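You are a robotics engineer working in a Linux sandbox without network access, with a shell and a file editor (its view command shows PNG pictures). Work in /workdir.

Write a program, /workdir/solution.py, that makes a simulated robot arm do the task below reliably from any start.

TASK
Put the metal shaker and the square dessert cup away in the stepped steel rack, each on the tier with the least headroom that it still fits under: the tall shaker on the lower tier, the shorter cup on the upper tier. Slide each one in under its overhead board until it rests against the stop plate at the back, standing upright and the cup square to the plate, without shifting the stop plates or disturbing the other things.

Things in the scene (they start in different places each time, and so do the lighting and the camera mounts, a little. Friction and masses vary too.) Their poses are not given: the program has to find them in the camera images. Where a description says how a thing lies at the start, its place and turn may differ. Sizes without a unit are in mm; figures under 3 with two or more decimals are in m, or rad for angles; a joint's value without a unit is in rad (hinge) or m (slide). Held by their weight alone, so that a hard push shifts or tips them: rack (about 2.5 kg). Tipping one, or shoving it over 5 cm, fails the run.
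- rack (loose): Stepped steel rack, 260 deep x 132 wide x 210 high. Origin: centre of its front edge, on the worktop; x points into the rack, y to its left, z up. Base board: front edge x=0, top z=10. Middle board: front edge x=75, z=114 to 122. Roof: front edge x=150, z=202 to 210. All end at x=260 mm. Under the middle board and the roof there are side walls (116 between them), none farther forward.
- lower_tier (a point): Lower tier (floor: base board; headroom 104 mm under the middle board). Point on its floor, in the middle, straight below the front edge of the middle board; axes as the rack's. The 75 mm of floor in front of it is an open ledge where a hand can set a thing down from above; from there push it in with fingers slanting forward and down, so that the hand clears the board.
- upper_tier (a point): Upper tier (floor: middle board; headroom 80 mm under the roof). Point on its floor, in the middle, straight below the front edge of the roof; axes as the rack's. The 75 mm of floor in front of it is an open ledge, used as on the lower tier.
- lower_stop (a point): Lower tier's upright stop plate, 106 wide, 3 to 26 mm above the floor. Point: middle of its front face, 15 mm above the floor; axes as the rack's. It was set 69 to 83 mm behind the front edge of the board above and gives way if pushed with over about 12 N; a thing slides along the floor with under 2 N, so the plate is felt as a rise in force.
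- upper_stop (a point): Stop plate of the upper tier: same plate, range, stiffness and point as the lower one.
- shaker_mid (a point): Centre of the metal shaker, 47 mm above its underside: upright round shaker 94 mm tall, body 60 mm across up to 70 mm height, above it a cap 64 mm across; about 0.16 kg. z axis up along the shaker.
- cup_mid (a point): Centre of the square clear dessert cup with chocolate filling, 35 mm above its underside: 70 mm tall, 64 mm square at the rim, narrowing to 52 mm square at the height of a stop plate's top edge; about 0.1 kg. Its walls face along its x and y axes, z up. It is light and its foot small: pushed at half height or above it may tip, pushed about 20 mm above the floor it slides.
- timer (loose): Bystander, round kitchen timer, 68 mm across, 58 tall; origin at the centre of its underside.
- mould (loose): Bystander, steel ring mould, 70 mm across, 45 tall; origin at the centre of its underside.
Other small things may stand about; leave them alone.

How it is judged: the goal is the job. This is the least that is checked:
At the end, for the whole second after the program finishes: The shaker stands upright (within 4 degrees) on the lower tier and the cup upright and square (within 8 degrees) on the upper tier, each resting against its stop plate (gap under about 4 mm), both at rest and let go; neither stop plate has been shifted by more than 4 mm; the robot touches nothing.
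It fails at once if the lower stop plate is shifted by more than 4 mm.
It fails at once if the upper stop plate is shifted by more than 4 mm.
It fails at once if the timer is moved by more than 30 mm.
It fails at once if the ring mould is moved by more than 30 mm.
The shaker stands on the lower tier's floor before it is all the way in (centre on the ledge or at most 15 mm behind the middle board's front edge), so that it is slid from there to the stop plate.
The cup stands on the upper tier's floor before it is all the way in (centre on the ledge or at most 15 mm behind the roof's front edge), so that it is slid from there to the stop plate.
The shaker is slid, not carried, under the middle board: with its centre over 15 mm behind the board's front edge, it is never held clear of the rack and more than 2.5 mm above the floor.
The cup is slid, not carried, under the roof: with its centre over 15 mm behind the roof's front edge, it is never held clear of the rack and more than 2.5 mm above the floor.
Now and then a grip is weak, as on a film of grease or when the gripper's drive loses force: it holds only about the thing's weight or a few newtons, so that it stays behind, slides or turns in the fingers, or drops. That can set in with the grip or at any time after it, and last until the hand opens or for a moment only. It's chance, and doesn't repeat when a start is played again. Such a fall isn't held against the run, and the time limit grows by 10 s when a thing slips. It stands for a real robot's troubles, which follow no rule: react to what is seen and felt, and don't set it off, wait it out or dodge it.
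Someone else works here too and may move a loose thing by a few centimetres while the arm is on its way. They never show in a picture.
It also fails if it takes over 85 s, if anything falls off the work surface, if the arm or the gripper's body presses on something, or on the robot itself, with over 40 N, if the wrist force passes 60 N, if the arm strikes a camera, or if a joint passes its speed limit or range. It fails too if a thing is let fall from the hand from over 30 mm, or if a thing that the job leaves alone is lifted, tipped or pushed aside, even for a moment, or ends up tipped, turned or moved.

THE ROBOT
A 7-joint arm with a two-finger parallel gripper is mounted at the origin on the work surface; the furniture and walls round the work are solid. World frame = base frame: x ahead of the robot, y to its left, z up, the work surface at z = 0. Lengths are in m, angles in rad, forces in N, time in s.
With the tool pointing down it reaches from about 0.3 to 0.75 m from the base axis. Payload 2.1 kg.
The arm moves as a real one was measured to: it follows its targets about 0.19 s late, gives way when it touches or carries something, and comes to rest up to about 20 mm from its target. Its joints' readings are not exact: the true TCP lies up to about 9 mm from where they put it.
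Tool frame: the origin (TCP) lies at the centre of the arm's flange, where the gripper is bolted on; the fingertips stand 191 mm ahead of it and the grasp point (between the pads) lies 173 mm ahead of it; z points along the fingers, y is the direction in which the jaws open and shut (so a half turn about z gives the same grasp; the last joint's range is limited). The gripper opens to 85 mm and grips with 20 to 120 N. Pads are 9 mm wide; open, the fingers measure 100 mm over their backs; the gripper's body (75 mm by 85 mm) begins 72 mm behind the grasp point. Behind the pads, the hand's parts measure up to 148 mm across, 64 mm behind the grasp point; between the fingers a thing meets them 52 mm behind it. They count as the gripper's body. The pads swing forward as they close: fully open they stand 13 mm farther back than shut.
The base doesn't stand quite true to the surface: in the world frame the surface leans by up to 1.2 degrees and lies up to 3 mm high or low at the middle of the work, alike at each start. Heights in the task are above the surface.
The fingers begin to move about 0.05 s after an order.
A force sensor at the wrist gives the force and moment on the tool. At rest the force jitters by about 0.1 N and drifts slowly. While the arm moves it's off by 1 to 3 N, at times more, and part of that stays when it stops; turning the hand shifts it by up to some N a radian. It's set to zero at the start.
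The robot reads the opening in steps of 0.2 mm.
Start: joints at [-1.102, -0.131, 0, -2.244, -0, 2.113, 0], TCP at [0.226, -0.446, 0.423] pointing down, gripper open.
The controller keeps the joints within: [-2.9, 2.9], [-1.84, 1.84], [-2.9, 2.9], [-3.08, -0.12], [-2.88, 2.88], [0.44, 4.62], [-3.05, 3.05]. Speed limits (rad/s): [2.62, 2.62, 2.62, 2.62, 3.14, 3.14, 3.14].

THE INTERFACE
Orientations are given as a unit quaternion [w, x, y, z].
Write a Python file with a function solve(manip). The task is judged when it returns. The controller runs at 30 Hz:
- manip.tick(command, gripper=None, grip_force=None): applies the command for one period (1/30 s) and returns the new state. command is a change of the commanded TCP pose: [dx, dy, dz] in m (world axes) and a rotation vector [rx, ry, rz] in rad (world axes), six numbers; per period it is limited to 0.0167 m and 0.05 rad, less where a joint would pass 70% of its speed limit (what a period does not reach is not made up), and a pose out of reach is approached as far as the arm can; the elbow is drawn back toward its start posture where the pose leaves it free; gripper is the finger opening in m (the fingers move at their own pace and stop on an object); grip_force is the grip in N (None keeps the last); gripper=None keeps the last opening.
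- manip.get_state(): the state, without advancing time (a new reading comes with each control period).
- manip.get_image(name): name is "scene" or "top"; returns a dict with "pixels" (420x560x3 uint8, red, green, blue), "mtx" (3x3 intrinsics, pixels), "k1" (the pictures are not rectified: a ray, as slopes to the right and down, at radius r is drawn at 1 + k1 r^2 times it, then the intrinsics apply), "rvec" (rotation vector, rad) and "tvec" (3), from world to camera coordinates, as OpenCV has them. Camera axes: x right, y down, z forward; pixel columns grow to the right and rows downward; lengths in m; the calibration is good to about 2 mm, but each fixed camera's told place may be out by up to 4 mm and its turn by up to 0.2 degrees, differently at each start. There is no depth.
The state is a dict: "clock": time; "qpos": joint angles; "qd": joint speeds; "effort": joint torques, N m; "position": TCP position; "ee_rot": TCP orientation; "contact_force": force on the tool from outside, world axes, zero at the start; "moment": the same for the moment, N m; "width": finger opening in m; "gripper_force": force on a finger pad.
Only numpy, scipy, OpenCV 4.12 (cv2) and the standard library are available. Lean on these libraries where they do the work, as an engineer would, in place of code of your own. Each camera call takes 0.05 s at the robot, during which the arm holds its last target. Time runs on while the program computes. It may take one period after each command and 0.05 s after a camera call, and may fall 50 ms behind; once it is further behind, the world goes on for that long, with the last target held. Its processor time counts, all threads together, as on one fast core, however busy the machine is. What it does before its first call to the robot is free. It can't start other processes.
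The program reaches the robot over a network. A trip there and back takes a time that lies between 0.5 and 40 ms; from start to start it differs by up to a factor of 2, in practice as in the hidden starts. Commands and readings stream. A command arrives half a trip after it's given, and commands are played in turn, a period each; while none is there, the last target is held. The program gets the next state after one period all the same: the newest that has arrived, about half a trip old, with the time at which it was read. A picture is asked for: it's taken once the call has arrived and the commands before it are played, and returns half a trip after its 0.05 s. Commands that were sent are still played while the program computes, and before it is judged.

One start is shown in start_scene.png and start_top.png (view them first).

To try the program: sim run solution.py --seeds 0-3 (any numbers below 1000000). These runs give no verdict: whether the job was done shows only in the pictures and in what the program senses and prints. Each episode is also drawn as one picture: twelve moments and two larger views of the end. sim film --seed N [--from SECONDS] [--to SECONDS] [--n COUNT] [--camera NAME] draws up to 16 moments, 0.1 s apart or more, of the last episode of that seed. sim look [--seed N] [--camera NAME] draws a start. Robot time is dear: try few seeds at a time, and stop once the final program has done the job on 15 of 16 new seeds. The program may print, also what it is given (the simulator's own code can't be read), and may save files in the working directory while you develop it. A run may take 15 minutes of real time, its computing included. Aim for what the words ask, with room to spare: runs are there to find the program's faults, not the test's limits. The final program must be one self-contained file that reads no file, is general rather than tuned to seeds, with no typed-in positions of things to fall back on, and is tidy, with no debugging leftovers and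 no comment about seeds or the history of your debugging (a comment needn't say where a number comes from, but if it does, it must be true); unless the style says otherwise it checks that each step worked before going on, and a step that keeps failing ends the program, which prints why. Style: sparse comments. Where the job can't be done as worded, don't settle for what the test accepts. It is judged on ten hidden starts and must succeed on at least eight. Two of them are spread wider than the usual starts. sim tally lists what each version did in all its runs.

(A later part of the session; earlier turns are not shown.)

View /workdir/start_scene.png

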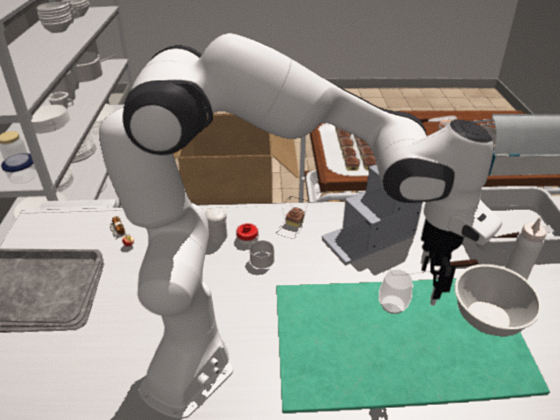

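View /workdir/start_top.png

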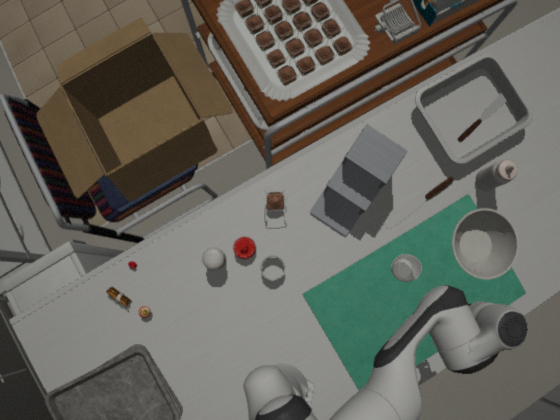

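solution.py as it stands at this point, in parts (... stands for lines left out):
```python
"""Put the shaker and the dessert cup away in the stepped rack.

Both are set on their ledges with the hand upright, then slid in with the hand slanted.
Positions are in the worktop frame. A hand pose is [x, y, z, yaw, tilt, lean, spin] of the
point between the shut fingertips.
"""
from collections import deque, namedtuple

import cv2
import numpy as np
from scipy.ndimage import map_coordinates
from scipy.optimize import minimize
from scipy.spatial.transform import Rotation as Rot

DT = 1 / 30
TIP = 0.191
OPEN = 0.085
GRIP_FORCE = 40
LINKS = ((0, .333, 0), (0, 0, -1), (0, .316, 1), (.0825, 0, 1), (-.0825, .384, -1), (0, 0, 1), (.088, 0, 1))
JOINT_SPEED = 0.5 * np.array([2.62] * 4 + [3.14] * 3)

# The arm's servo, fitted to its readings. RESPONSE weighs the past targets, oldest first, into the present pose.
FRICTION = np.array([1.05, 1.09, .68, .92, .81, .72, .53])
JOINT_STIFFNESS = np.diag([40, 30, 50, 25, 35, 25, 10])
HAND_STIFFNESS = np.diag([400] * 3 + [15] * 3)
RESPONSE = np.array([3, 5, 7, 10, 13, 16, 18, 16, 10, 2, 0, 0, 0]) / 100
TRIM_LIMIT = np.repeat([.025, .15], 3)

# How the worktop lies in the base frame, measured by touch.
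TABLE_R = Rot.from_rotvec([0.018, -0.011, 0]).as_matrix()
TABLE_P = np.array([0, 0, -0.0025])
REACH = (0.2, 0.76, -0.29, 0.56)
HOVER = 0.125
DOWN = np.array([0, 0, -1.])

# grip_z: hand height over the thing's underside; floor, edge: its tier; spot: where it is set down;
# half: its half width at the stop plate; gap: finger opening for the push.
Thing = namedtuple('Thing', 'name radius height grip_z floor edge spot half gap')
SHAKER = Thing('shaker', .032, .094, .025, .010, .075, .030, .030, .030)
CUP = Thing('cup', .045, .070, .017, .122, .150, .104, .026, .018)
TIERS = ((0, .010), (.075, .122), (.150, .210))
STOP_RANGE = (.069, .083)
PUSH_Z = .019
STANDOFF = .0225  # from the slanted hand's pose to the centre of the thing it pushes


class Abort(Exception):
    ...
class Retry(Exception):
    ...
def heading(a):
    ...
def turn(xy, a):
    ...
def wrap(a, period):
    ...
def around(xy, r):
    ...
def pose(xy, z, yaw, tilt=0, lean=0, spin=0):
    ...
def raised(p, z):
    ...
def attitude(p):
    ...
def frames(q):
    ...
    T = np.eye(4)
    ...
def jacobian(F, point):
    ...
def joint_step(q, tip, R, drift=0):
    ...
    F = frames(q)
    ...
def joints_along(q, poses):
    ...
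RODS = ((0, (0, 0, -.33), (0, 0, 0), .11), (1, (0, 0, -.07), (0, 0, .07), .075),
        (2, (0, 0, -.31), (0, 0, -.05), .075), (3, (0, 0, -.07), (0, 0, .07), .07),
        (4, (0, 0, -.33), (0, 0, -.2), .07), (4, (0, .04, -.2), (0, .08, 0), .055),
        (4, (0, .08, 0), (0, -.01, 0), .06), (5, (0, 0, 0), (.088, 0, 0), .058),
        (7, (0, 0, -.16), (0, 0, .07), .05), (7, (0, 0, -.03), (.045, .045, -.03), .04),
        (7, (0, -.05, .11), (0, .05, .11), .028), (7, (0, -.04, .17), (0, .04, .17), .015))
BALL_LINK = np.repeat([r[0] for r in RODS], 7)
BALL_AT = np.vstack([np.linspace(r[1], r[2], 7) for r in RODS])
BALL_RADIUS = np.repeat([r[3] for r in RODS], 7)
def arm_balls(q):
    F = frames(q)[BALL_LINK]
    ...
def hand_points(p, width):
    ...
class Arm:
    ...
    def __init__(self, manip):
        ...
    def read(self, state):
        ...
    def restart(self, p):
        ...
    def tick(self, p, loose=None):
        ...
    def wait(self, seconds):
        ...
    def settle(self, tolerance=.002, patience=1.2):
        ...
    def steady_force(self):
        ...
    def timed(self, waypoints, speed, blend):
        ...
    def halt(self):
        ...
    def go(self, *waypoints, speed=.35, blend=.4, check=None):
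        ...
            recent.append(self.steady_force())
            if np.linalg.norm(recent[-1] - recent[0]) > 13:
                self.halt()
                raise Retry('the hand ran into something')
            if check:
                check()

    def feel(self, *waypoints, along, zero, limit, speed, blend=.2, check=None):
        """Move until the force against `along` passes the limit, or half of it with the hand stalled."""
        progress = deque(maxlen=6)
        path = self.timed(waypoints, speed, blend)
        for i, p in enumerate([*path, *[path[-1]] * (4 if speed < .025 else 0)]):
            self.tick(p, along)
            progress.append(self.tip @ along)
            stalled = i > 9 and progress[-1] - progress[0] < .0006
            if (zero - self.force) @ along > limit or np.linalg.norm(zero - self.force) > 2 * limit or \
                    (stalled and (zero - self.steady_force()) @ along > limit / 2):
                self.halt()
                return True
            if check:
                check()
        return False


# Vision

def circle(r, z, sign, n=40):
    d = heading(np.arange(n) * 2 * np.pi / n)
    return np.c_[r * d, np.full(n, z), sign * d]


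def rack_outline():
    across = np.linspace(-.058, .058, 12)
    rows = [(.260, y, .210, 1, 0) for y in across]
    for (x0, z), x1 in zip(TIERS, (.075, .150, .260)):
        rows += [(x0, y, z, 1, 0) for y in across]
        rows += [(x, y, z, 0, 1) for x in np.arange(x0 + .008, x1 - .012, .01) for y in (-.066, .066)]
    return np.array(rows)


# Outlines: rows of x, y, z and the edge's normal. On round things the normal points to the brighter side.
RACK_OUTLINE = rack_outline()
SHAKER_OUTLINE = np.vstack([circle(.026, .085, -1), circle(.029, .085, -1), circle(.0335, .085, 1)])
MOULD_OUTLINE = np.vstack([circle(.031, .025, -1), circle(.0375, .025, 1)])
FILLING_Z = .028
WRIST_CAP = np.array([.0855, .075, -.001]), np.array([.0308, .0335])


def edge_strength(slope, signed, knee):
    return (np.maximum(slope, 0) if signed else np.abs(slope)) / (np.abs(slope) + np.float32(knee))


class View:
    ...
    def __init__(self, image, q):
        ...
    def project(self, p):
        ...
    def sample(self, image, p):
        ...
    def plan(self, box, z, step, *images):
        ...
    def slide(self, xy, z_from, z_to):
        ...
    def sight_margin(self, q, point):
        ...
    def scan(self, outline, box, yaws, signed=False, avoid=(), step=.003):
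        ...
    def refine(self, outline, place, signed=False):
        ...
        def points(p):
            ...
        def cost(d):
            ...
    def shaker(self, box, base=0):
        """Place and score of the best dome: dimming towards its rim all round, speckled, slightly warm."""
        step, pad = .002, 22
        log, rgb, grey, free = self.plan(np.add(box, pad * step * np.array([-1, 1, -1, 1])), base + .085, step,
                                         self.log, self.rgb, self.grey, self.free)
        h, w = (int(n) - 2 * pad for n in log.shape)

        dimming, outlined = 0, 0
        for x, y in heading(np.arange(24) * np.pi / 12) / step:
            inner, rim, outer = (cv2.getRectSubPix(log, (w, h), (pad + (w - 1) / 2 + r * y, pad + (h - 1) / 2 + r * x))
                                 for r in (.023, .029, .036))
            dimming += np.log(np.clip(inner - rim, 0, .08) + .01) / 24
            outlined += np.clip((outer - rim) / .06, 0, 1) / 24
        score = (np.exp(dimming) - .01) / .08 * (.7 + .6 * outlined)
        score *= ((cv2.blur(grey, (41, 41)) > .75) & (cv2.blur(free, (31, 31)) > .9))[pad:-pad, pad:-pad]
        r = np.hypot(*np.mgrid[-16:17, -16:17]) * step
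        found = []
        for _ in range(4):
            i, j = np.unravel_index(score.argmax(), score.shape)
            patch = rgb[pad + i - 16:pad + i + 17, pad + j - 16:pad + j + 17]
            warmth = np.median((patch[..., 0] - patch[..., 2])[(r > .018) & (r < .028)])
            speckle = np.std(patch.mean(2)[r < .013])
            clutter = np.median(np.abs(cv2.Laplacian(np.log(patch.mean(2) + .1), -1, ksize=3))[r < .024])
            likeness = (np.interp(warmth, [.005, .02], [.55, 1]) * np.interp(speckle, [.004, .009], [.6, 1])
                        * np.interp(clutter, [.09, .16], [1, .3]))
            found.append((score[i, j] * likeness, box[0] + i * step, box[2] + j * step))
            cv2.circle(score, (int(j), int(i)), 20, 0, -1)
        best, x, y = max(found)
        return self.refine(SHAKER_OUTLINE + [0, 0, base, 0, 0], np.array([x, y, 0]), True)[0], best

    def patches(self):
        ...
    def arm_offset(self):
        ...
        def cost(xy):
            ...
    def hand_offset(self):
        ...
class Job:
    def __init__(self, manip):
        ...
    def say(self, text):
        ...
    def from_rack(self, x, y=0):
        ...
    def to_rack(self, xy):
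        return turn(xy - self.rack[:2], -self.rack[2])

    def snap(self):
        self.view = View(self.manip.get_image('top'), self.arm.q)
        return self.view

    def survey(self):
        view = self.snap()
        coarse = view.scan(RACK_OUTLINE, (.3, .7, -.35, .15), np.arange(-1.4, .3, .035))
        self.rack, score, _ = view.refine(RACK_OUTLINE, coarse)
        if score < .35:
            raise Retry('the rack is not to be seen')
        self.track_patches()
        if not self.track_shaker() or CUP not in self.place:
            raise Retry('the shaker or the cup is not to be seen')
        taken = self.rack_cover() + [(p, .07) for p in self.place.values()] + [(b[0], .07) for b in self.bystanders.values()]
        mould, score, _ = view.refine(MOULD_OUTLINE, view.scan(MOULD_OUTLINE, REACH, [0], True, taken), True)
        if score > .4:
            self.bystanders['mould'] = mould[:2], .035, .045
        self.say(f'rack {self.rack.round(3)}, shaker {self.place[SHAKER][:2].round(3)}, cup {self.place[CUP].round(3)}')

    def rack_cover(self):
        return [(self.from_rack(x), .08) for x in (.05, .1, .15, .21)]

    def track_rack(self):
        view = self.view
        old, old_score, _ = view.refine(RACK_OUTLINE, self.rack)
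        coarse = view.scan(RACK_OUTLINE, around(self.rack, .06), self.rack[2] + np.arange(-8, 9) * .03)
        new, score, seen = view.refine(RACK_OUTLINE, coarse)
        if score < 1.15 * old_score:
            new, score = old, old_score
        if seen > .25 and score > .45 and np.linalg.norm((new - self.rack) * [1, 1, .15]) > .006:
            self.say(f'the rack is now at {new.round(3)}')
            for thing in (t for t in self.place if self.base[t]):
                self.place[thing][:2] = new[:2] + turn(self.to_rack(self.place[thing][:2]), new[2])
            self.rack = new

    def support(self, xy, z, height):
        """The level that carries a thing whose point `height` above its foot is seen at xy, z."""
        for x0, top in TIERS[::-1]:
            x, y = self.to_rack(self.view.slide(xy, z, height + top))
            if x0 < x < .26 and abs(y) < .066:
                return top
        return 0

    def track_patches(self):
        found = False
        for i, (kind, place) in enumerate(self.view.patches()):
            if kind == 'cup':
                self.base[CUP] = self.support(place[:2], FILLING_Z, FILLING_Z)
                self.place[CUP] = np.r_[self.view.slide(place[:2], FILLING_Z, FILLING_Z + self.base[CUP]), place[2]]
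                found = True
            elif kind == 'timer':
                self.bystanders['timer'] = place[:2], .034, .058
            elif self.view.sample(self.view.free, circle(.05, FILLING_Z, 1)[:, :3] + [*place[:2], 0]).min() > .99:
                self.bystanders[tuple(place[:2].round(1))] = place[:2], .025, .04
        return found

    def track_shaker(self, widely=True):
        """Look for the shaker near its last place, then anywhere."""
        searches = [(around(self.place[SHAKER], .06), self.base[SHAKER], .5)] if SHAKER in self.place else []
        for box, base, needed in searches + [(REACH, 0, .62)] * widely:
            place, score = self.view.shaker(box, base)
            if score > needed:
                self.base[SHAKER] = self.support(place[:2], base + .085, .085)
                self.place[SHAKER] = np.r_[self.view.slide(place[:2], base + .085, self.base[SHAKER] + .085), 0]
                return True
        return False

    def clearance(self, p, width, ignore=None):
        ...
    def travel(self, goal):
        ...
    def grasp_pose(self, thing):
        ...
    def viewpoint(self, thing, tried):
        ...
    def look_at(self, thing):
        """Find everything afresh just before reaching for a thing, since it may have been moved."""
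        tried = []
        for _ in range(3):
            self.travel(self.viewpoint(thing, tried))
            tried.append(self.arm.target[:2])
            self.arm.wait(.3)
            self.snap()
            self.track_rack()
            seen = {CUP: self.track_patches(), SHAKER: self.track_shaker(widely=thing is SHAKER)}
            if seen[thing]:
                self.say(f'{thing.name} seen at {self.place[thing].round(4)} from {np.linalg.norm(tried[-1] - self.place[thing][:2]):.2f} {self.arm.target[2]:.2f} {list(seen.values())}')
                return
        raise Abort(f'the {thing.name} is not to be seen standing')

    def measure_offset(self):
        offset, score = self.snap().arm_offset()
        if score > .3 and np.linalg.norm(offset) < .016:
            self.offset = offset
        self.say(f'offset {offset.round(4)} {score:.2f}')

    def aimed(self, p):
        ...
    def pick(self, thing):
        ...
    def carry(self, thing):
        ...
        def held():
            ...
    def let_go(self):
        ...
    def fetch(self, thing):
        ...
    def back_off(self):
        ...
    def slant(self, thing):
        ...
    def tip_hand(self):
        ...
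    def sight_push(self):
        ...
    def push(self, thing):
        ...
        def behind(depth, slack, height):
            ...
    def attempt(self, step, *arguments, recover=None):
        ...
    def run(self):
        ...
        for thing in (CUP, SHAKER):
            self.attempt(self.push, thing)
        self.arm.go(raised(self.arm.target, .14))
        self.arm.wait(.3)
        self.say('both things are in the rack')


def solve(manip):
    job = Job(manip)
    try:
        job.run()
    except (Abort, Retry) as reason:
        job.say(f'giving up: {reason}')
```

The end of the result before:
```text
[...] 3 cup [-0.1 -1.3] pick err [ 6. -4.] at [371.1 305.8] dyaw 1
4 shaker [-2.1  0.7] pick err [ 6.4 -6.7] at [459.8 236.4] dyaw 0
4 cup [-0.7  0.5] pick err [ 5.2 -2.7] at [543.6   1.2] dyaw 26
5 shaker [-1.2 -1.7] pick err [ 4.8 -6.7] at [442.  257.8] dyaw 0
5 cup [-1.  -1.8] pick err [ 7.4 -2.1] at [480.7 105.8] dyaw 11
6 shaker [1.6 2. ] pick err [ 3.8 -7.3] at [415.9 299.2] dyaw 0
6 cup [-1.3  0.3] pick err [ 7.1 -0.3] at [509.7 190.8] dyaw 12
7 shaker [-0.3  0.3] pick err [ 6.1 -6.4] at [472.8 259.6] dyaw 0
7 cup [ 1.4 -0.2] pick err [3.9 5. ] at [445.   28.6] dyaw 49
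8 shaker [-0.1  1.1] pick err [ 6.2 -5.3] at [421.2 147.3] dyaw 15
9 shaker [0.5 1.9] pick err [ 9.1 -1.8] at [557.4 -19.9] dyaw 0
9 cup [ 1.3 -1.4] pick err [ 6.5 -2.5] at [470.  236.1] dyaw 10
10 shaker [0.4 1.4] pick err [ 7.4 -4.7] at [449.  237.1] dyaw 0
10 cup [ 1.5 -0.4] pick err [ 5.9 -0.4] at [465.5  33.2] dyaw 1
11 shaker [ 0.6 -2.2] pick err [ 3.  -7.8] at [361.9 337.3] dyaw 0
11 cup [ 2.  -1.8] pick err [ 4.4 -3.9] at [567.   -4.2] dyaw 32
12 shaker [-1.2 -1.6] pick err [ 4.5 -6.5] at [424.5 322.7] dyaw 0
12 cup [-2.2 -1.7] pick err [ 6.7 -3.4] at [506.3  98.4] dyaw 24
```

```bash
cd /workdir && cat > exp3.txt <<'E'

def _run(self):
    global GRIP_FORCE
    GRIP_FORCE = 20
    arm = self.arm
    self.survey()
    for thing, z in ((SHAKER, .045), (CUP, .035)):
        self.look_at(thing)
        first = self.grasp_pose(thing)[3]
        az = np.arctan2(self.place[thing][1], self.place[thing][0])
        for yaw in (first, first + np.pi / 2, first + np.pi, first + np.pi / 2):
            if abs(az - yaw) > 2.7: continue
            grasp = pose(self.place[thing], z, yaw)
            if self.clearance(grasp, OPEN, thing) < .008: print('skip'); continue
            above = raised(grasp, thing.height + .012)
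            self.travel(self.aimed(above)); arm.wait(.35); self.measure_offset(); arm.go(self.aimed(above), blend=.1); arm.settle(.003, .8)
            hit = arm.feel(self.aimed(grasp), along=DOWN, zero=arm.steady_force(), limit=4, speed=.08)
            arm.settle(.001, .8)
            for arm.opening in np.arange(OPEN, .05, -.003):
                arm.wait(DT)
            arm.opening = 0
            arm.wait(.4); w = arm.width; at = arm.tip[:2] + self.offset; before = self.place[thing][:2].copy()
            arm.opening = OPEN; arm.wait(.35)
            arm.go(raised(arm.target, HOVER), speed=.2)
            self.look_at(thing)
            left = heading(yaw + np.pi / 2)
            print('RES', thing.name, 'yaw %.2f az %.2f w %.1f  left err %.1f moved %s' % (yaw, az, w * 1e3, 1e3 * left @ (self.place[thing][:2] - at), (1e3 * turn(self.place[thing][:2] - before, -yaw)).round(1)), hit)
Job.run = _run
E
cat solution.py exp3.txt wrap.txt > exp3.py; sim run exp3.py --seeds 13-15 | grep -v -e offset -e 'seen at'
```

```text
seed 13: ran (45.98 s, 0.8 s of it while the program computed)
  peaks (forces smoothed over 0.04 s; joint_speed as a share of its limit): {'wrist_N': 6.15, 'joint_speed': 0.51}; upsets: ['shaker was moved 32 mm at 2.3 s']
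  printed:
      0.0 s: rack [ 0.43 -0.09 -0.69], shaker [ 0.609 -0.03 ], cup [ 0.454  0.171 -0.357]
    RES shaker yaw 0.88 az -0.09 w 63.0  left err 11.3 moved [-0.  10.7] False
    skip
    skip
    RES cup yaw -0.36 az 0.36 w 61.9  left err -0.5 moved [-0.1 -0.9] False
    RES cup yaw 1.21 az 0.36 w 61.8  left err 6.9 moved [0.7 6.4] False
    RES cup yaw 2.78 az 0.36 w 61.8  left err 0.9 moved [0.2 0.8] False
    RES cup yaw 1.21 az 0.36 w 61.8  left err 6.6 moved [0.7 6. ] False
    log 14
seed 14: ran (62.91 s, 1.06 s of it while the program computed)
  peaks (forces smoothed over 0.04 s; joint_speed as a share of its limit): {'wrist_N': 6.96, 'joint_speed': 0.5}
  printed:
      0.0 s: rack [ 0.455 -0.141 -0.53 ], shaker [0.341 0.356], cup [ 0.465  0.161 -0.037]
    RES shaker yaw -0.79 az 0.81 w 62.5  left err -7.4 moved [-0.7 -5.9] False
    RES shaker yaw 0.78 az 0.81 w 60.1  left err 1.6 moved [3.3 2.4] False
    RES shaker yaw 2.35 az 0.81 w 62.5  left err 8.1 moved [-0.9  7.4] False
    RES shaker yaw 0.78 az 0.81 w 61.0  left err 1.2 moved [3.  1.1] False
    RES cup yaw -0.03 az 0.33 w 61.8  left err 0.8 moved [0.6 1.1] False
    RES cup yaw 1.54 az 0.33 w 61.8  left err 7.5 moved [1.1 7.3] False
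    RES cup yaw 1.54 az 0.33 w 61.8  left err 7.4 moved [0.8 6.6] False
    log 15
seed 15: ran (72.95 s, 1.1 s of it while the program computed)
  peaks (forces smoothed over 0.04 s; joint_speed as a share of its limit): {'wrist_N': 7.25, 'joint_speed': 0.47}
  printed:
      0.0 s: rack [ 0.454 -0.152 -0.732], shaker [0.397 0.352], cup [ 0.543 -0.022  0.501]
    RES shaker yaw -0.73 az 0.72 w 61.9  left err -7.1 moved [-0.3 -6.3] False
    RES shaker yaw 0.84 az 0.72 w 60.4  left err 5.1 moved [0.8 4.5] False
    RES shaker yaw 2.41 az 0.72 w 61.8  left err 7.4 moved [-0.4  5.9] False
    RES shaker yaw 0.84 az 0.72 w 60.4  left err 4.4 moved [0.7 3.9] False
    RES cup yaw -1.07 az -0.04 w 61.8  left err -3.1 moved [-0.2 -2.6] False
    RES cup yaw 0.50 az -0.04 w 61.8  left err 7.3 moved [0.8 6.9] False
    RES cup yaw 2.07 az -0.04 w 61.8  left err 2.9 moved [0.5 2.2] False
    RES cup yaw 0.50 az -0.04 w 61.8  left err 7.4 moved [0.7 6.7] False
    log 16
seed 13 drawn, picture: /workdir/pics/film_35_13.png
seed 14 drawn, picture: /workdir/pics/film_35_14.png
seed 15 drawn, picture: /workdir/pics/film_35_15.png
3 run
```

```bash
cd /workdir && cat > aim3.py <<'E'
import pickle,sys,numpy as np,solution as S,cv2
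from scipy.spatial.transform import Rotation as Rot
from scipy.optimize import least_squares
np.set_printoptions(precision=1,suppress=True,linewidth=200)
def tip(s):
    R=Rot.from_matrix(S.TABLE_R.T)*Rot.from_quat(s['ee_rot'],scalar_first=True);return (s['position']-S.TABLE_P)@S.TABLE_R+R.apply([0,0,.191]),R
D=[]
for k in list(range(2,13))+[14,15,16]:
    log,ims=pickle.load(open('runs/r%03d.pkl'%k,'rb'))
    tops=[i for i in ims if i[0]=='top']; V=[(st['clock'],S.View(im,st['qpos'])) for n,im,st in tops]
    rel=[a for a,b in zip(log,log[1:]) if a['g']==0 and b['g']>0 and b['width']>.05]
    grips=[b for a,b in zip(log,log[1:]) if b['g']==0 and a['g']>0]
    def rec(st,name,base,look):
        t,R=tip(st); vo=[v for c,v in V if c<st['clock']][-1]; off,sc=vo.arm_offset(); p=None
        for v in look:
            if name=='shaker':
                q,sc=v.shaker(S.around(t,.03),base)
                if sc>.5: p=q[:2];z=base+.085;break
            else:
                P=[b for a,b in v.patches() if a=='cup']
                if P: p=v.slide(P[0][:2],.028,.028+base);z=base+.028;break
        if p is None: return
        return dict(e=(p-t[:2])*1e3,off=off*1e3,R=R,dp=(v.eye[:2]-p)/(v.eye[2]-z),t=t,name=name)
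    for i,s in enumerate(rel):
        after=[v for c,v in V if s['clock']<c<s['clock']+9]
        if k<14:
            name=('shaker','cup')[i]; g=[b for b in grips if b['clock']<s['clock']][-1]
            a=rec(g,name,0,[v for c,v in V if c<g['clock']][-2:-1]); b=rec(s,name,.01 if i==0 else .122,after)
            if a and b: D.append((k,a,b))
        else:
            b=rec(s,'shaker' if s['ref'][2]>.04 else 'cup',0,after[:1])
            if b: D.append((k,None,b))
def E(r,x):
    az=np.arctan2(r['t'][1],r['t'][0]); rad=np.hypot(*r['t'][:2])-.5
    e=r['e']-x[4]*r['off']+r['dp']*x[0 if r['name']=='shaker' else 1]-S.turn([x[2]+x[5]*rad,x[3]+x[6]*rad],az)
    return r['R'].inv().apply(np.r_[e,0])[:2]
def res(x,w,show=False):
    out=[]
    for k,a,b in D:
        o=[E(b,x)[1]]+([E(b,x)[0]-E(a,x)[0]] if a else []); out+=o
        if show: print(k,b['name'],np.array(o))
    return np.r_[out,(x-[0,0,0,0,1,0,0])*w]
for w in ([99,99,0,0,99,99,99],[.05,.05,0,0,99,99,99],[.05,.05,0,0,0,99,99],[.05,.05,0,0,0,.03,.03]):
    f=least_squares(res,np.zeros(7),args=(np.array(w),));print(f.x.round(2).tolist(),np.sqrt(np.diag(np.linalg.inv(f.jac.T@f.jac)))*1.3,'rms %.2f max %.1f'%(np.std(f.fun[:-7]),abs(f.fun[:-7]).max()))
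E
python3 aim3.py
```

```text
[-0.0, 0.0, -6.93, 4.82, 1.0, 0.0, 0.0] [0.  0.  0.3 0.3 0.  0.  0. ] rms 1.85 max 3.7
[-14.66, 4.41, -6.03, 4.91, 1.0, 0.0, 0.0] [2.1 2.3 0.4 0.3 0.  0.  0. ] rms 1.30 max 2.5
[-14.96, 3.36, -5.96, 4.7, 0.86, 0.0, 0.0] [2.1 2.4 0.4 0.3 0.1 0.  0. ] rms 1.28 max 2.6
[-12.66, 6.01, -6.45, 4.21, 0.93, 9.82, 21.59] [2.3 3.5 0.5 0.3 0.1 6.3 6.4] rms 1.07 max 2.6
```

```bash
cd /workdir && cat fake.py; echo ------; cat dyn.py | head -80; echo -----; cat tv.py; ls
```

```text
import numpy as np, cv2, solution as S
from dyn import *
from scipy.spatial.transform import Rotation as Rot
FR=np.array([1.05,1.09,.68,.92,.81,.72,.535]);Q0=np.array([-1.102,-.131,0,-2.244,0,2.113,0])
class Fake:
    def __init__(s,delay=.07,fs=1,bias=(0,.9,0,-.3,0,.05,0),ms=.85):
        s.q=Q0.copy();s.v=np.zeros(7);s.qd=Q0.copy();s.F=S.frames(Q0)[7];s.t=0;s.hist=[(-1,Q0),(0,Q0)];s.delay=delay;s.f=FR*fs;s.bias=np.array(bias);s.w=.085;s.ms=ms;s.load=0;s.pull=np.array([0,0,.022,0,0,0,0]);s.rng=np.random.default_rng(0)
    def get_state(s):
        F=S.frames(s.q)[7]
        return dict(clock=s.t,qpos=s.q+s.rng.normal(0,4e-5,7),qd=s.v.copy(),position=S.TABLE_R@F[:3,3]+S.TABLE_P,ee_rot=Rot.from_matrix(S.TABLE_R@F[:3,:3]).as_quat(scalar_first=True),contact_force=np.zeros(3),moment=np.zeros(3),width=s.w,gripper_force=0)
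    def tick(s,c,g=None,f=None):
        if g is not None: s.w=g
        s.F=s.F.copy();s.F[:3,3]+=S.TABLE_R.T@c[:3];s.F[:3,:3]=cv2.Rodrigues(S.TABLE_R.T@c[3:])[0]@s.F[:3,:3]
        q=s.qd.copy()
        for it in range(3):
            F=S.frames(q);J=jac(F,F[7,:3,3]);Ji=J.T@np.linalg.inv(J@J.T+1e-5*np.eye(6));d=np.zeros(7);d=s.pull*(Q0-q)*(it==0)
            q=q+d+Ji@(np.r_[s.F[:3,3]-F[7,:3,3],cv2.Rodrigues(s.F[:3,:3]@F[7,:3,:3].T)[0].ravel()]-J@d)
        s.qd=q;s.hist=s.hist[-8:]+[(s.t+1/30,q)];T=[h[0] for h in s.hist];H=np.array([h[1] for h in s.hist])
        F=S.frames(s.q);K,D,J=gains(F);M=mass(F)*s.ms;h=1/30/6;A=np.linalg.inv(M+h*D);fr=np.zeros(7)
        for _ in range(6):
            s.t+=h;qd=np.array([np.interp(s.t-s.delay,T,x) for x in H.T])
            v=A@(M@s.v+h*(K@(qd-s.q)+s.bias-s.load*J[2]))+h*A@fr
            for it in range(6):
                for j in range(7):
                    n=min(max(fr[j]-v[j]/(h*A[j,j]),-s.f[j]),s.f[j]);v+=h*A[:,j]*(n-fr[j]);fr[j]=n
            s.v=v;s.q=s.q+h*v
        return s.get_state()
if __name__=='__main__':
    import pickle
    log,ims=pickle.load(open('e1.pkl','rb'));log=log[:600];keep=np.r_[0:232,262:600]
    for delay,b2,b4,pull in((.11,.6,-.4,[0,0,.022,0,0,0,0]),(.11,.6,-.4,[0,0,.028,0,0,0,0]),(.11,.6,-.4,[0,0,.033,0,0,0,0]),(.125,.6,-.4,[0,0,.028,0,0,0,0]),(.11,.6,-.4,[0,.028,.028,.028,0,0,0])):
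        m=Fake(delay,bias=(0,b2,0,b4,0,0,0));m.pull=np.array(pull);E=[];p=ims[0]['state']['position'];R=Rot.from_quat(ims[0]['state']['ee_rot'],scalar_first=True);t=log[0]['clock']
        for s in log:
            C=Rot.from_quat(s['cq'],scalar_first=True)
            for _ in range(round((s['clock']-t)*30)-1): m.tick(np.zeros(6))
            t=s['clock'];o=m.tick(np.r_[s['cp']-p,(C*R.inv()).as_rotvec()]);p=s['cp'];R=C
            E.append(np.r_[(o['position']-s['position'])*1e3,(o['qpos']-s['qpos'])*1e3])
        E=np.array(E)[keep];print(delay,pull,np.mean(E,0).round(1),np.std(E,0).round(1))
------
import numpy as np, solution as S
MASS=[4.97,.647,3.23,3.59,1.226,1.667,.736+1.1]
COM=np.array([[.0039,.002,-.048],[-.003,-.0287,.0035],[.0275,.039,-.0665],[-.053,.104,.0275],[-.012,.041,-.038],[.06,-.014,-.0105],[.004,-.002,.13]])
IN=[.02,.015,.03,.03,.025,.005,.012]
KQ=np.array([40,30,50,25,35,25,10.]);DQ=np.array([4,6,5,5,3,2,1.]);KX=np.array([400.]*3+[15]*3);DX=np.array([37.]*3+[2]*3)
def jac(F,p): ax=F[:7,:3,2];return np.hstack([np.cross(ax,p-F[:7,:3,3]),ax]).T
def mass(F):
    M=np.diag([.2]*4+[.07]*3)
    for l in range(7):
        J=jac(F,F[l,:3,3]+F[l,:3,:3]@COM[l]);J[:,l+1:]=0;M=M+MASS[l]*J[:3].T@J[:3]+IN[l]*J[3:].T@J[3:]
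    return M
def gains(F):
    J=jac(F,F[7,:3,3]);return np.diag(KQ)+J.T@(KX[:,None]*J),np.diag(DQ)+J.T@(DX[:,None]*J),J
-----
from common import *
import solution as S, time, io, contextlib
from scipy.spatial.transform import Rotation as Rot
cv2.setNumThreads(1)
G=load(0)
class M:
    def get_state(s): return G['state']
    def get_image(s,n): return s.im
tiles=[]
for k,(im,q) in enumerate(stills()):
    m=M();m.im=im;j=S.Job(m);t=time.process_time()
    try:
        with contextlib.redirect_stdout(io.StringIO()): j.survey()
    except Exception as e: print(k,'FAIL',repr(e))
    v=j.view;dt=time.process_time()-t
    print(k,'%.0f/%.0f'%(1e3*v.shaker(S.REACH)[1],0),end='; ')
    a=cv2.resize(im['pixels'],None,fx=2,fy=2,interpolation=cv2.INTER_CUBIC)
    def dots(P,c):
        for u in v.project(P): cv2.circle(a,(u*2+.5).round().astype(int).tolist(),1,c,-1)
    dots(np.c_[S.turn(S.RACK_OUTLINE[::2,:2],j.rack[2])+j.rack[:2],S.RACK_OUTLINE[::2,2]],(0,255,0))
    dots(S.circle(.034,.085,1,16)[:,:3]+[*j.place[S.SHAKER][:2],0],(0,0,255))
    if S.CUP in j.place: dots(np.c_[S.turn(np.array([[1,1],[1,-1],[-1,1],[-1,-1]])*.024,j.place[S.CUP][2])+j.place[S.CUP][:2],[.028]*4],(0,255,255))
    for xy,r,h in j.bystanders.values(): dots(S.circle(r,.025,1,12)[:,:3]+[*xy,0],(255,0,255))
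    a=cv2.resize(a[220:620,260:900],None,fx=.6,fy=.6,interpolation=cv2.INTER_AREA);cv2.putText(a,str(k),(0,14),0,.6,(255,255,0),2);tiles.append(a)
tiles+=[a*0]*4
for n,o in(('a',0),('b',40)): cv2.imwrite('pics/%s.png'%n,np.vstack([np.hstack(tiles[o+i:o+i+5]) for i in range(0,40,5)])[:,:,::-1])
cv2.imwrite('pics/a.png',cv2.resize(np.hstack([tiles[k] for k in(57,70,72)]),None,fx=1.6,fy=1.6)[:,:,::-1])
aim.py
aim2.py
aim3.py
bys.py
bys2.py
cmp.py
common.py
d
dev.py
dev.sh
dyn.py
e1.pkl
exp1.py
exp2.py
exp2.txt
exp3.py
exp3.txt
fake.py
gr.py
grab.py
idf.py
idg.py
idh.py
kin.py
looks
pics
runs
sh.py
solution.py
start_scene.png
start_top.png
tr.py
tune.py
tv.py
v.py
vis.py
wrap.txt
```

```bash
cd /workdir && cat > pf.py <<'E'
import pickle,sys,numpy as np,solution as S,cv2
from scipy.spatial.transform import Rotation as Rot
W,H=480,260;T=[]
for k in map(int,sys.argv[1:]):
    log,ims=pickle.load(open('runs/r%03d.pkl'%k,'rb'))
    v=S.View(ims[0][1],ims[0][2]['qpos']);rack=v.refine(S.RACK_OUTLINE,v.scan(S.RACK_OUTLINE,(.3,.7,-.35,.15),np.arange(-1.4,.3,.035)))[0];d=np.r_[S.heading(rack[2]),0]
    for th in (S.CUP,S.SHAKER):
        L=[s for s in log if s['ref'][4]>.8 and s['g']==th.gap and 0<s['ref'][2]-th.floor<.043]
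        if not L: continue
        x=np.array([((s['position']-S.TABLE_P)@S.TABLE_R+S.TABLE_R.T@Rot.from_quat(s['ee_rot'],scalar_first=True).apply([0,0,.191])-np.r_[rack[:2],0])@d for s in L])*1e3
        f=-np.array([s['contact_force']@d for s in L]);fz=np.array([s['contact_force'][2] for s in L]);e=x.argmax()+3
        r=np.array([(s['ref'][:2]-rack[:2])@d[:2] for s in L]);i0=max(i for i in range(3,e-5) if r[i]==r[i-3]) 
        a=np.full((H,W,3),255,np.uint8);P=lambda x,f:np.c_[(x-x_end+130)*3.5,H-60-f*22].astype(np.int32);x_end=x.max()
        for n in range(-2,9): cv2.line(a,(0,H-60-n*22),(W,H-60-n*22),(120,)*3 if n in(0,3,6) else (230,)*3,1)
        cv2.polylines(a,[P(x[i0:e],fz[i0:e]-fz[i0-3:i0+1].mean())],False,(0,190,0),1)
        for p in P(x[i0:e],f[i0:e]-f[i0-3:i0+1].mean()): cv2.circle(a,p.tolist(),1,(0,0,200),-1)
        cv2.putText(a,'%d %s end %.0f'%(k,th.name,x_end),(5,18),0,.6,(0,0,0),1);T.append(a)
T+=[T[0]*0]*(-len(T)%4)
cv2.imwrite('pics/a.png',np.vstack([np.hstack(T[i:i+4]) for i in range(0,len(T),4)]))
E
python3 pf.py 2 3 4 5 6 7 9 10 11 12
```

View /workdir/pics/a.png

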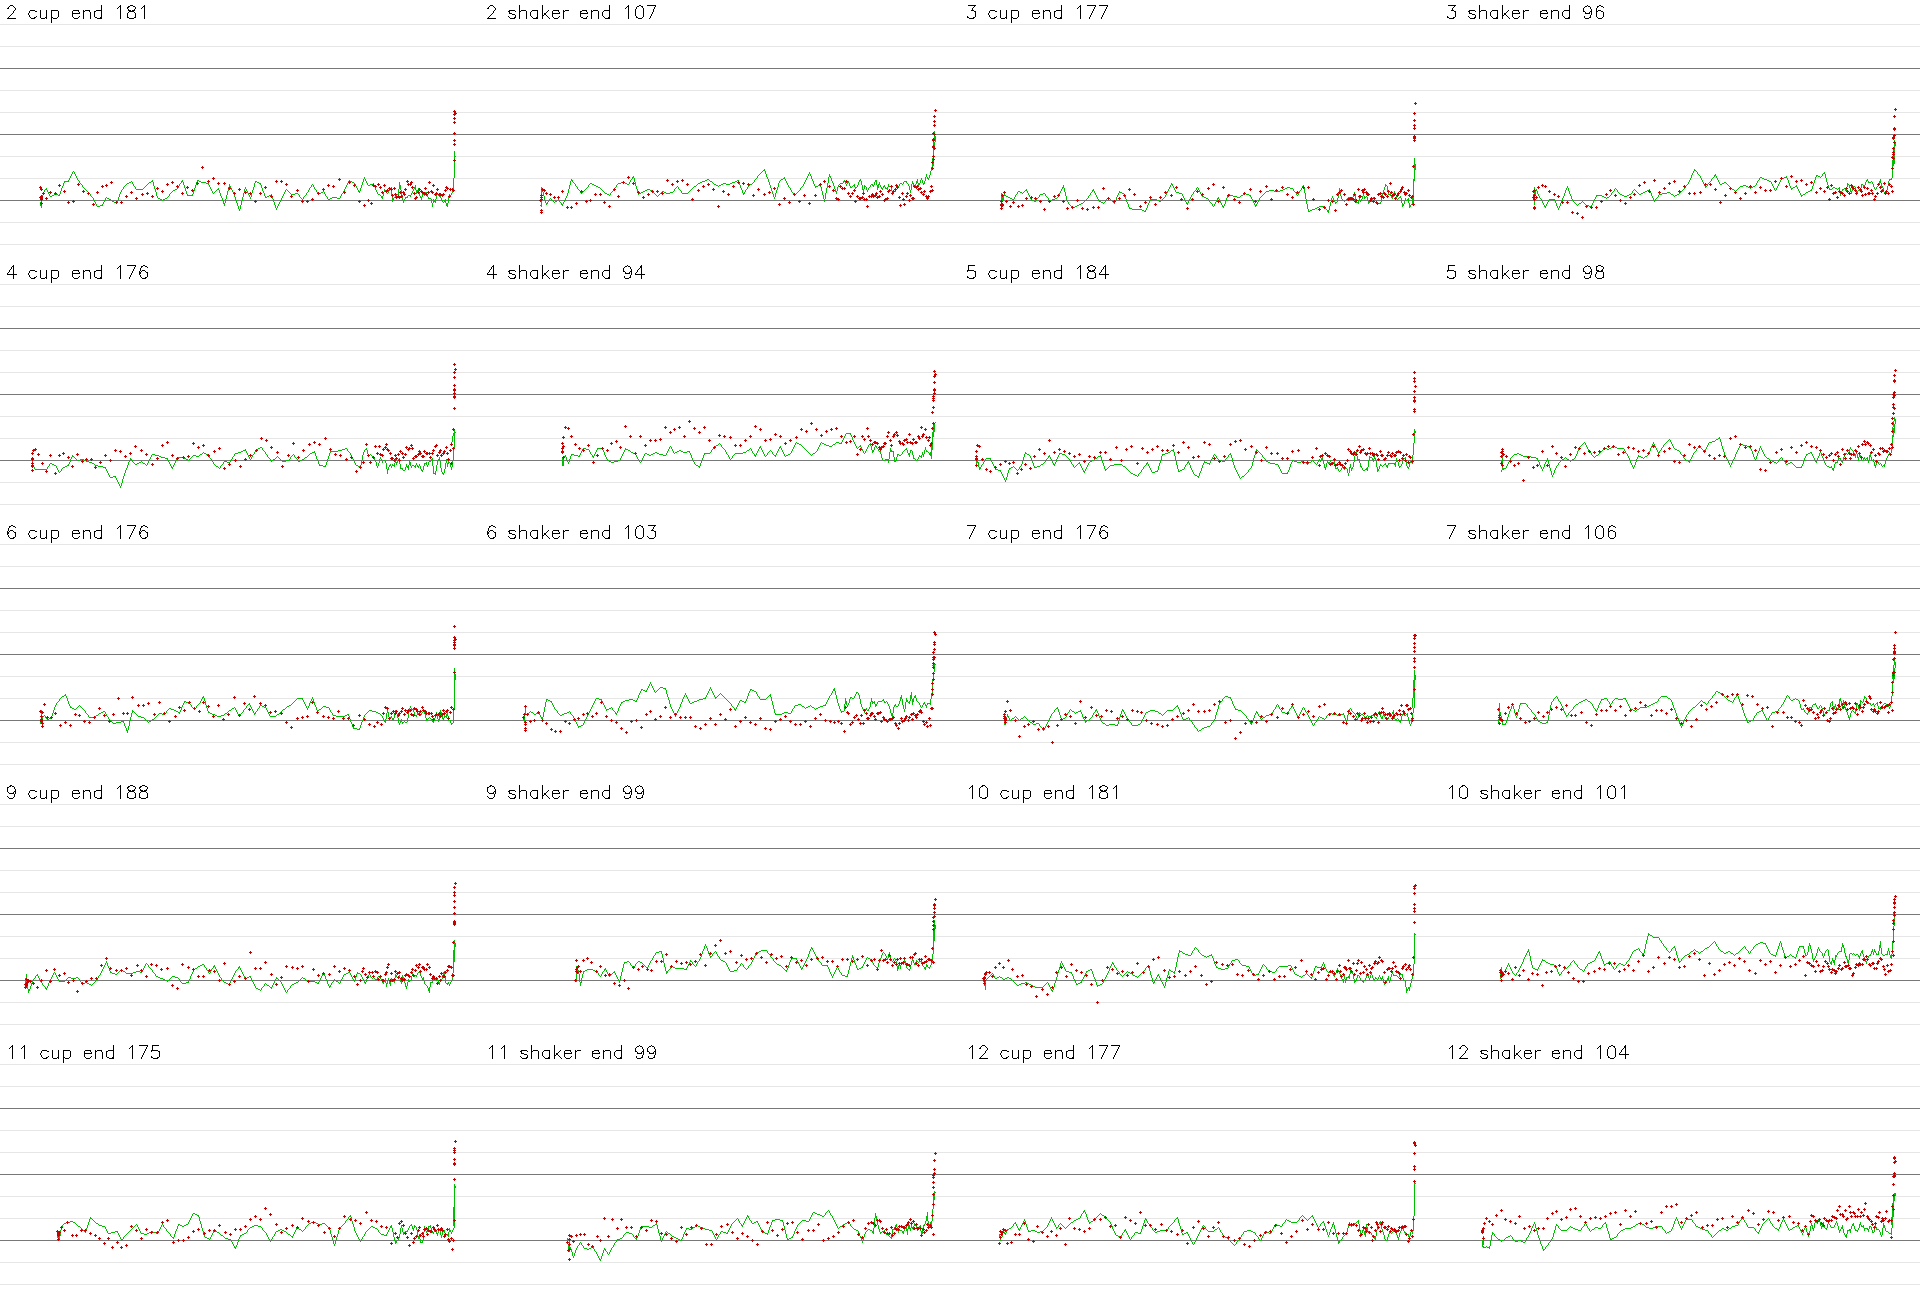

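```bash
cd /workdir && cp solution.py v7.py && python3 - <<'E'
s=open('solution.py').read()
def rep(a,b,n=1):
    global s
    assert s.count(a)==n,(a,s.count(a)); s=s.replace(a,b)
def between(a,b,new):
    global s
    i=s.index(a); j=s.index(b,i); s=s[:i]+new+s[j:]

rep("GRIP_FORCE = 40","GRIP_FORCE = 20")
rep("""TABLE_P = np.array([0, 0, -0.0025])
""","""TABLE_P = np.array([0, 0, -0.0025])
# Where the upright fingers are from their reading (outward, leftward), measured by centring things in the jaws.
MISS = np.array([-.0061, .0048])
""")
rep("""# grip_z: hand height over the thing's underside; floor, edge: its tier; spot: where it is set down;
# half: its half width at the stop plate; gap: finger opening for the push.""",
"""# grip_z: hand height over the thing's underside, which puts the pads under the cap or rim; floor, edge: its tier;
# spot: where it is set down; half: its half width at the stop plate; gap: finger opening for the push.""")
rep("Thing('shaker', .032, .094, .025, .010, .075, .030, .030, .030)","Thing('shaker', .032, .094, .016, .010, .075, .028, .030, .030)")
rep("Thing('cup', .045, .070, .017,","Thing('cup', .045, .070, .008,")

between("    def feel(self","\n\n# Vision",'''    def feel(self, *waypoints, along, zero, limit, speed, blend=.2, check=None):
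        """Move until the force against `along` stays over the limit, or over half of it with the hand stalled."""
        progress, over = deque(maxlen=6), 0
        for i, p in enumerate(self.timed(waypoints, speed, blend)):
            self.tick(p, along)
            progress.append(self.tip @ along)
            load = zero - self.force
            over = over + 1 if load @ along > limit or np.linalg.norm(load) > 2 * limit else 0
            stalled = i > 9 and progress[-1] - progress[0] < .0006
            if over > 1 or (stalled and (zero - self.steady_force()) @ along > limit / 2):
                self.halt()
                return True
            if check:
                check()
        return False

    def shut(self):
        for self.opening in np.arange(OPEN, .05, -.003):
            self.wait(DT)
        self.opening = 0
        self.wait(.3)

    def let_go(self):
        self.opening = OPEN
        self.wait(.2 + (OPEN - self.width) / .15)

    def holding(self):
        return self.opening == 0 and self.width > .045
''')

rep("""RACK_OUTLINE = rack_outline()
SHAKER_OUTLINE = np.vstack([circle(.026, .085, -1), circle(.029, .085, -1), circle(.0335, .085, 1)])""",
"""DOME_Z, FILLING_Z = .072, .031
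RACK_OUTLINE = rack_outline()
SHAKER_OUTLINE = np.vstack([circle(.0262, DOME_Z, -1), circle(.0292, DOME_Z, -1), circle(.0338, DOME_Z, 1)])""")
rep("FILLING_Z = .028\n","")
rep("""# Outlines: rows of x, y, z and the edge's normal. On round things the normal points to the brighter side.
DOME_Z, FILLING_Z = .072, .031
""","""DOME_Z, FILLING_Z = .072, .031
# Outlines: rows of x, y, z and the edge's normal. On round things the normal points to the brighter side.
""")
rep("base + .085, step,","base + DOME_Z, step,")
rep("for r in (.023, .029, .036))","for r in (.0232, .0292, .0363))")
rep("self.support(place[:2], base + .085, .085)","self.support(place[:2], base + DOME_Z, DOME_Z)")
rep("self.view.slide(place[:2], base + .085, self.base[SHAKER] + .085)","self.view.slide(place[:2], base + DOME_Z, self.base[SHAKER] + DOME_Z)")

between("    def survey(self)","    def track_rack",'''    def survey(self):
        view = self.snap()
        coarse = view.scan(RACK_OUTLINE, (.3, .7, -.35, .15), np.arange(-1.4, .3, .035))
        self.rack, score, _ = view.refine(RACK_OUTLINE, coarse)
        if score < .35:
            raise Retry('the rack is not to be seen')
        if not self.track_patches():
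            raise Retry('the cup is not to be seen')
        if not self.track_shaker():
            raise Retry('the shaker is not to be seen')
        taken = [(self.from_rack(x), .08) for x in (.05, .1, .15, .21)]
        taken += [(p, .07) for p in self.place.values()] + [(b[0], .07) for b in self.bystanders.values()]
        mould, score, _ = view.refine(MOULD_OUTLINE, view.scan(MOULD_OUTLINE, REACH, [0], True, taken), True)
        if score > .4:
            self.bystanders['mould'] = mould[:2], .035, .045

''')
rep("self.say(f'the rack is now at {new.round(3)}')","self.say('the rack has moved')")
rep("""        for i, (kind, place) in enumerate(self.view.patches()):""","""        for kind, place in self.view.patches():""")
rep("""    def track_patches(self):
""","""    def track_patches(self):
        \"\"\"Update the cup and the coloured bystanders. Tells whether the cup was seen.\"\"\"
""")
rep("""                self.say(f'{thing.name} seen at {self.place[thing].round(4)} from {np.linalg.norm(tried[-1] - self.place[thing][:2]):.2f} {self.arm.target[2]:.2f} {list(seen.values())}')
""","")

between("    def measure_offset","def solve(",'''    def on_ledge(self, thing):
        """Whether a thing stands on its ledge, fit to be pushed in."""
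        x, y = self.to_rack(self.place[thing][:2])
        square = thing is SHAKER or abs(wrap(self.place[thing][2] - self.rack[2], np.pi / 2)) < .2
        return self.base[thing] == thing.floor and thing.spot - .014 < x < thing.edge and abs(y) < .018 and square

    def measure_offset(self):
        self.arm.wait(.35)
        offset, score = self.snap().arm_offset()
        if score > .3 and np.linalg.norm(offset) < .016:
            self.offset = offset

    def miss(self, p):
        """How far from a commanded pose the camera would see the fingers."""
        return self.offset + (turn(MISS, np.arctan2(p[1], p[0])) if p[4] < .3 else 0)

    def aimed(self, p):
        return np.r_[p[:2] - self.miss(p), p[2:]]

    def fingers(self):
        return self.arm.tip[:2] + self.miss(self.arm.target)

    def pick(self, thing):
        arm = self.arm
        grasp = self.grasp_pose(thing)
        above = raised(grasp, self.base[thing] + thing.height + .012)
        self.travel(self.aimed(above))
        self.measure_offset()
        arm.go(self.aimed(above), blend=.1)
        arm.settle(.003, .8)
        touched = arm.feel(self.aimed(grasp), along=DOWN, zero=arm.steady_force(), limit=4, speed=.06)
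        if touched and arm.tip[2] > grasp[2] + .008:
            raise Retry(f'the fingers met something over the {thing.name}')
        arm.settle(.002, .8)
        arm.shut()
        width = arm.width
        if not .057 < width < .066:
            arm.let_go()
            raise Retry(f'the fingers closed to {width * 1000:.0f} mm, which is no sound grip on the {thing.name}')

    def check_held(self, thing):
        if not self.arm.holding():
            self.place[thing][:2] = self.fingers()
            raise Retry(f'the {thing.name} slipped from the fingers')

    def carry(self, thing):
        """Bring the thing over its ledge from the front, keeping it low."""
        arm, start, yaw = self.arm, self.arm.target, self.rack[2]
        low = max(max(.095, self.base[thing] + .03) + thing.grip_z, start[2])
        high = max(low, thing.floor + .035 + thing.grip_z)
        x, y = self.to_rack(start[:2])
        lane = thing.spot - .012
        lifted = raised(start, low if abs(y) > .16 or x < -.08 else high)
        route = []
        if x > lane and abs(y) > .066:
            route.append(pose(self.from_rack(lane, y), high, start[3]))
        elif thing is CUP:
            end = np.array([lane, 0])
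            gate = end + (np.array([x, y]) - end) * min(1, .16 / np.hypot(x - lane, y))
            route.append(pose(self.from_rack(*gate), high, (start[3] + yaw) / 2))
        route += [self.aimed(pose(self.from_rack(depth), high, yaw)) for depth in (lane, thing.spot)]
        held = partial(self.check_held, thing)
        arm.go(lifted, speed=.2, blend=.3, check=held)
        arm.go(*route, speed=.22, check=held)

    def set_down(self, thing):
        arm, held = self.arm, partial(self.check_held, thing)
        self.measure_offset()
        self.track_rack()
        rest = self.aimed(pose(self.from_rack(thing.spot), thing.floor + thing.grip_z, self.rack[2]))
        arm.go(raised(rest, arm.target[2]), blend=.15, speed=.1, check=held)
        arm.settle(.003, .6)
        guard = dict(along=DOWN, zero=arm.steady_force(), limit=5, check=held)
        arm.feel(raised(rest, rest[2] + .012), speed=.06, **guard)
        landed = arm.feel(raised(rest, rest[2] - .03), speed=.02, blend=DT, **guard)
        if not landed or arm.tip[2] > rest[2] + .024:
            raise Retry(f'the {thing.name} did not come down on its ledge')
        self.place[thing], self.base[thing] = np.r_[self.fingers(), self.rack[2]], thing.floor
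        arm.let_go()
        arm.go(raised(arm.target, thing.floor + thing.height + .02), speed=.15, blend=.3)
        self.say(f'the {thing.name} is on its ledge')

    def fetch(self, thing):
        if not self.arm.holding():
            self.look_at(thing)
            if self.on_ledge(thing):
                return
            self.pick(thing)
        self.carry(thing)
        self.set_down(thing)

    def back_off(self):
        arm = self.arm
        if not arm.holding():
            arm.let_go()
        arm.go(raised(arm.target, max(arm.tip[2] + .03, HOVER)), speed=.12)

    def slant(self, thing):
        """Yaw, tilt, lean and spin for a push. The hand swings aside to keep the wrist off its limits."""
        aside = np.clip(.6 + self.rack[2] - np.arctan2(self.rack[1], self.rack[0]), .05, .3)
        if thing is CUP:
            return self.rack[2], np.radians(58), -.8 * aside, -np.pi
        return self.rack[2] - .8 * aside, np.radians(51), 0, -np.pi

    def swing(self, goal):
        """Turn the hand between upright and slanted, round the side of the wrist's straight position."""
        start, u = self.arm.target, np.linspace(0, 1, 9)[1:, None]
        bow = np.sin(np.pi * u) * abs(goal[6] - start[6]) / np.pi
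        self.arm.go(*start * (1 - u) + goal * u + bow * [0, 0, .02, 0, 0, -.4, 0])

    def over_rack(self):
        return pose(self.from_rack(CUP.spot), .225, self.rack[2])

    def stand_hand(self):
        self.swing(self.over_rack())
        self.arm.let_go()

    def sight_push(self):
        """See the cup on its ledge and the slanted hand in the same picture."""
        self.arm.wait(.3)
        self.snap()
        self.track_rack()
        self.track_patches()
        seen, left = self.view.hand_offset(), heading(self.rack[2] + np.pi / 2)
        if seen is not None and abs(left @ (seen - self.offset)) < .014:
            self.offset = self.offset + left * (left @ (seen - self.offset))

    def load_ledges(self):
        for thing in (SHAKER, CUP):
            if not self.on_ledge(thing):
                self.attempt(self.fetch, thing, recover=self.back_off)
        self.travel(self.over_rack())
        self.arm.opening = CUP.gap
        self.swing(pose(self.from_rack(.02), .19, *self.slant(CUP)))
        self.sight_push()
        for thing in (SHAKER, CUP):
            if not self.on_ledge(thing):
                raise Retry(f'the {thing.name} does not stand right on its ledge')

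    def push(self, thing):
        arm = self.arm
        angles = self.slant(thing)
        facing = heading(angles[0] - self.rack[2])
        x, y = self.to_rack(self.place[thing][:2])

        def behind(depth, slack, height):
            """The hand `slack` short of touching the thing when that stands at `depth`."""
            xy = self.from_rack(*([depth, y] - (STANDOFF + slack) * facing))
            return self.aimed(pose(xy, thing.floor + height, *angles))

        arm.opening = thing.gap
        if thing is SHAKER:
            # Start high enough for the hand's body to pass over whatever stands before the rack.
            fitting = (h for h in (.033, .038) if self.clearance(behind(x, .016, h), thing.gap, thing) > .008)
            height = next(fitting, .042)
            arm.go(behind(x, .032, .13), behind(x, .028, .065), behind(x, .016, height), speed=.2, blend=.3)
        else:
            height = PUSH_Z
            arm.go(behind(x, .034, .04), behind(x, .02, height), speed=.15, blend=.3)
        arm.settle(.002, 1)

        first, last = (thing.edge + s - thing.half for s in STOP_RANGE)
        guard = dict(along=np.r_[heading(self.rack[2]), 0], zero=arm.steady_force(), limit=6)
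        stopped = (arm.feel(behind(x + .015, 0, height), behind(first - .008, 0, PUSH_Z), speed=.045, **guard)
                   or arm.feel(behind(last + .025, 0, PUSH_Z), speed=.012, blend=DT, **guard))
        depth = self.to_rack(self.fingers())[0] + STANDOFF * facing[0]
        clear = min(depth - .02, thing.edge - .01)
        arm.go(behind(clear, 0, .03), behind(clear - .035, .015, .06), speed=.15, blend=.3)
        if not stopped:
            raise Abort(f'no stop plate was felt behind the {thing.name}')
        if depth < first - .012:
            raise Retry(f'the {thing.name} stuck short of its stop plate')
        self.say(f'the {thing.name} is at its stop plate, {(depth + thing.half - thing.edge) * 1000:.0f} mm in')

    def attempt(self, step, *arguments, recover=None):
        for tries_left in (3, 2, 1, 0):
            try:
                return step(*arguments)
            except Retry as trouble:
                if not tries_left:
                    raise Abort(trouble) from None
                self.say(f'{trouble}; trying again')
            if recover:
                recover()

    def run(self):
        self.attempt(self.survey)
        self.attempt(self.load_ledges, recover=self.stand_hand)
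        for thing in (CUP, SHAKER):
            self.attempt(self.push, thing)
        self.arm.go(raised(self.arm.target, .14))
        self.arm.wait(.3)
        self.say('both things are in the rack')


''')
rep("from collections import deque, namedtuple\n","from collections import deque, namedtuple\nfrom functools import partial\n")
open('solution.py','w').write(s)
E
sed -i 's/,\.085,1,16/,.072,1,16/' tv.py; OMP_NUM_THREADS=1 python3 tv.py; awk 'length>120' solution.py
```

```text
0 1128/0; 1 1044/0; 2 1278/0; 3 1169/0; 4 1213/0; 5 1103/0; 6 958/0; 7 1041/0; 8 1291/0; 9 1058/0; 10 1078/0; 11 957/0; 12 1159/0; 13 1228/0; 14 950/0; 15 1048/0; 16 1208/0; 17 1173/0; 18 1060/0; 19 869/0; 20 1177/0; 21 1116/0; 22 997/0; 23 1179/0; 24 1178/0; 25 1183/0; 26 801/0; 27 924/0; 28 1240/0; 29 1237/0; 30 910/0; 31 1065/0; 32 1045/0; 33 956/0; 34 1182/0; 35 1168/0; 36 1129/0; 37 1039/0; 38 1211/0; 39 792/0; 40 1153/0; 41 1160/0; 42 1167/0; 43 1244/0; 44 1092/0; 45 1108/0; 46 851/0; 47 1195/0; 48 772/0; 49 1082/0; 50 1100/0; 51 1109/0; 52 1260/0; 53 998/0; 54 1183/0; 55 1105/0; 56 773/0; 57 790/0; 58 1142/0; 59 1028/0; 60 1263/0; 61 1210/0; 62 1022/0; 63 1167/0; 64 1230/0; 65 1269/0; 66 655/0; 67 799/0; 68 1285/0; 69 1100/0; 70 970/0; 71 968/0; 72 969/0; 73 1224/0; 74 1160/0; 75 1290/0;
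```

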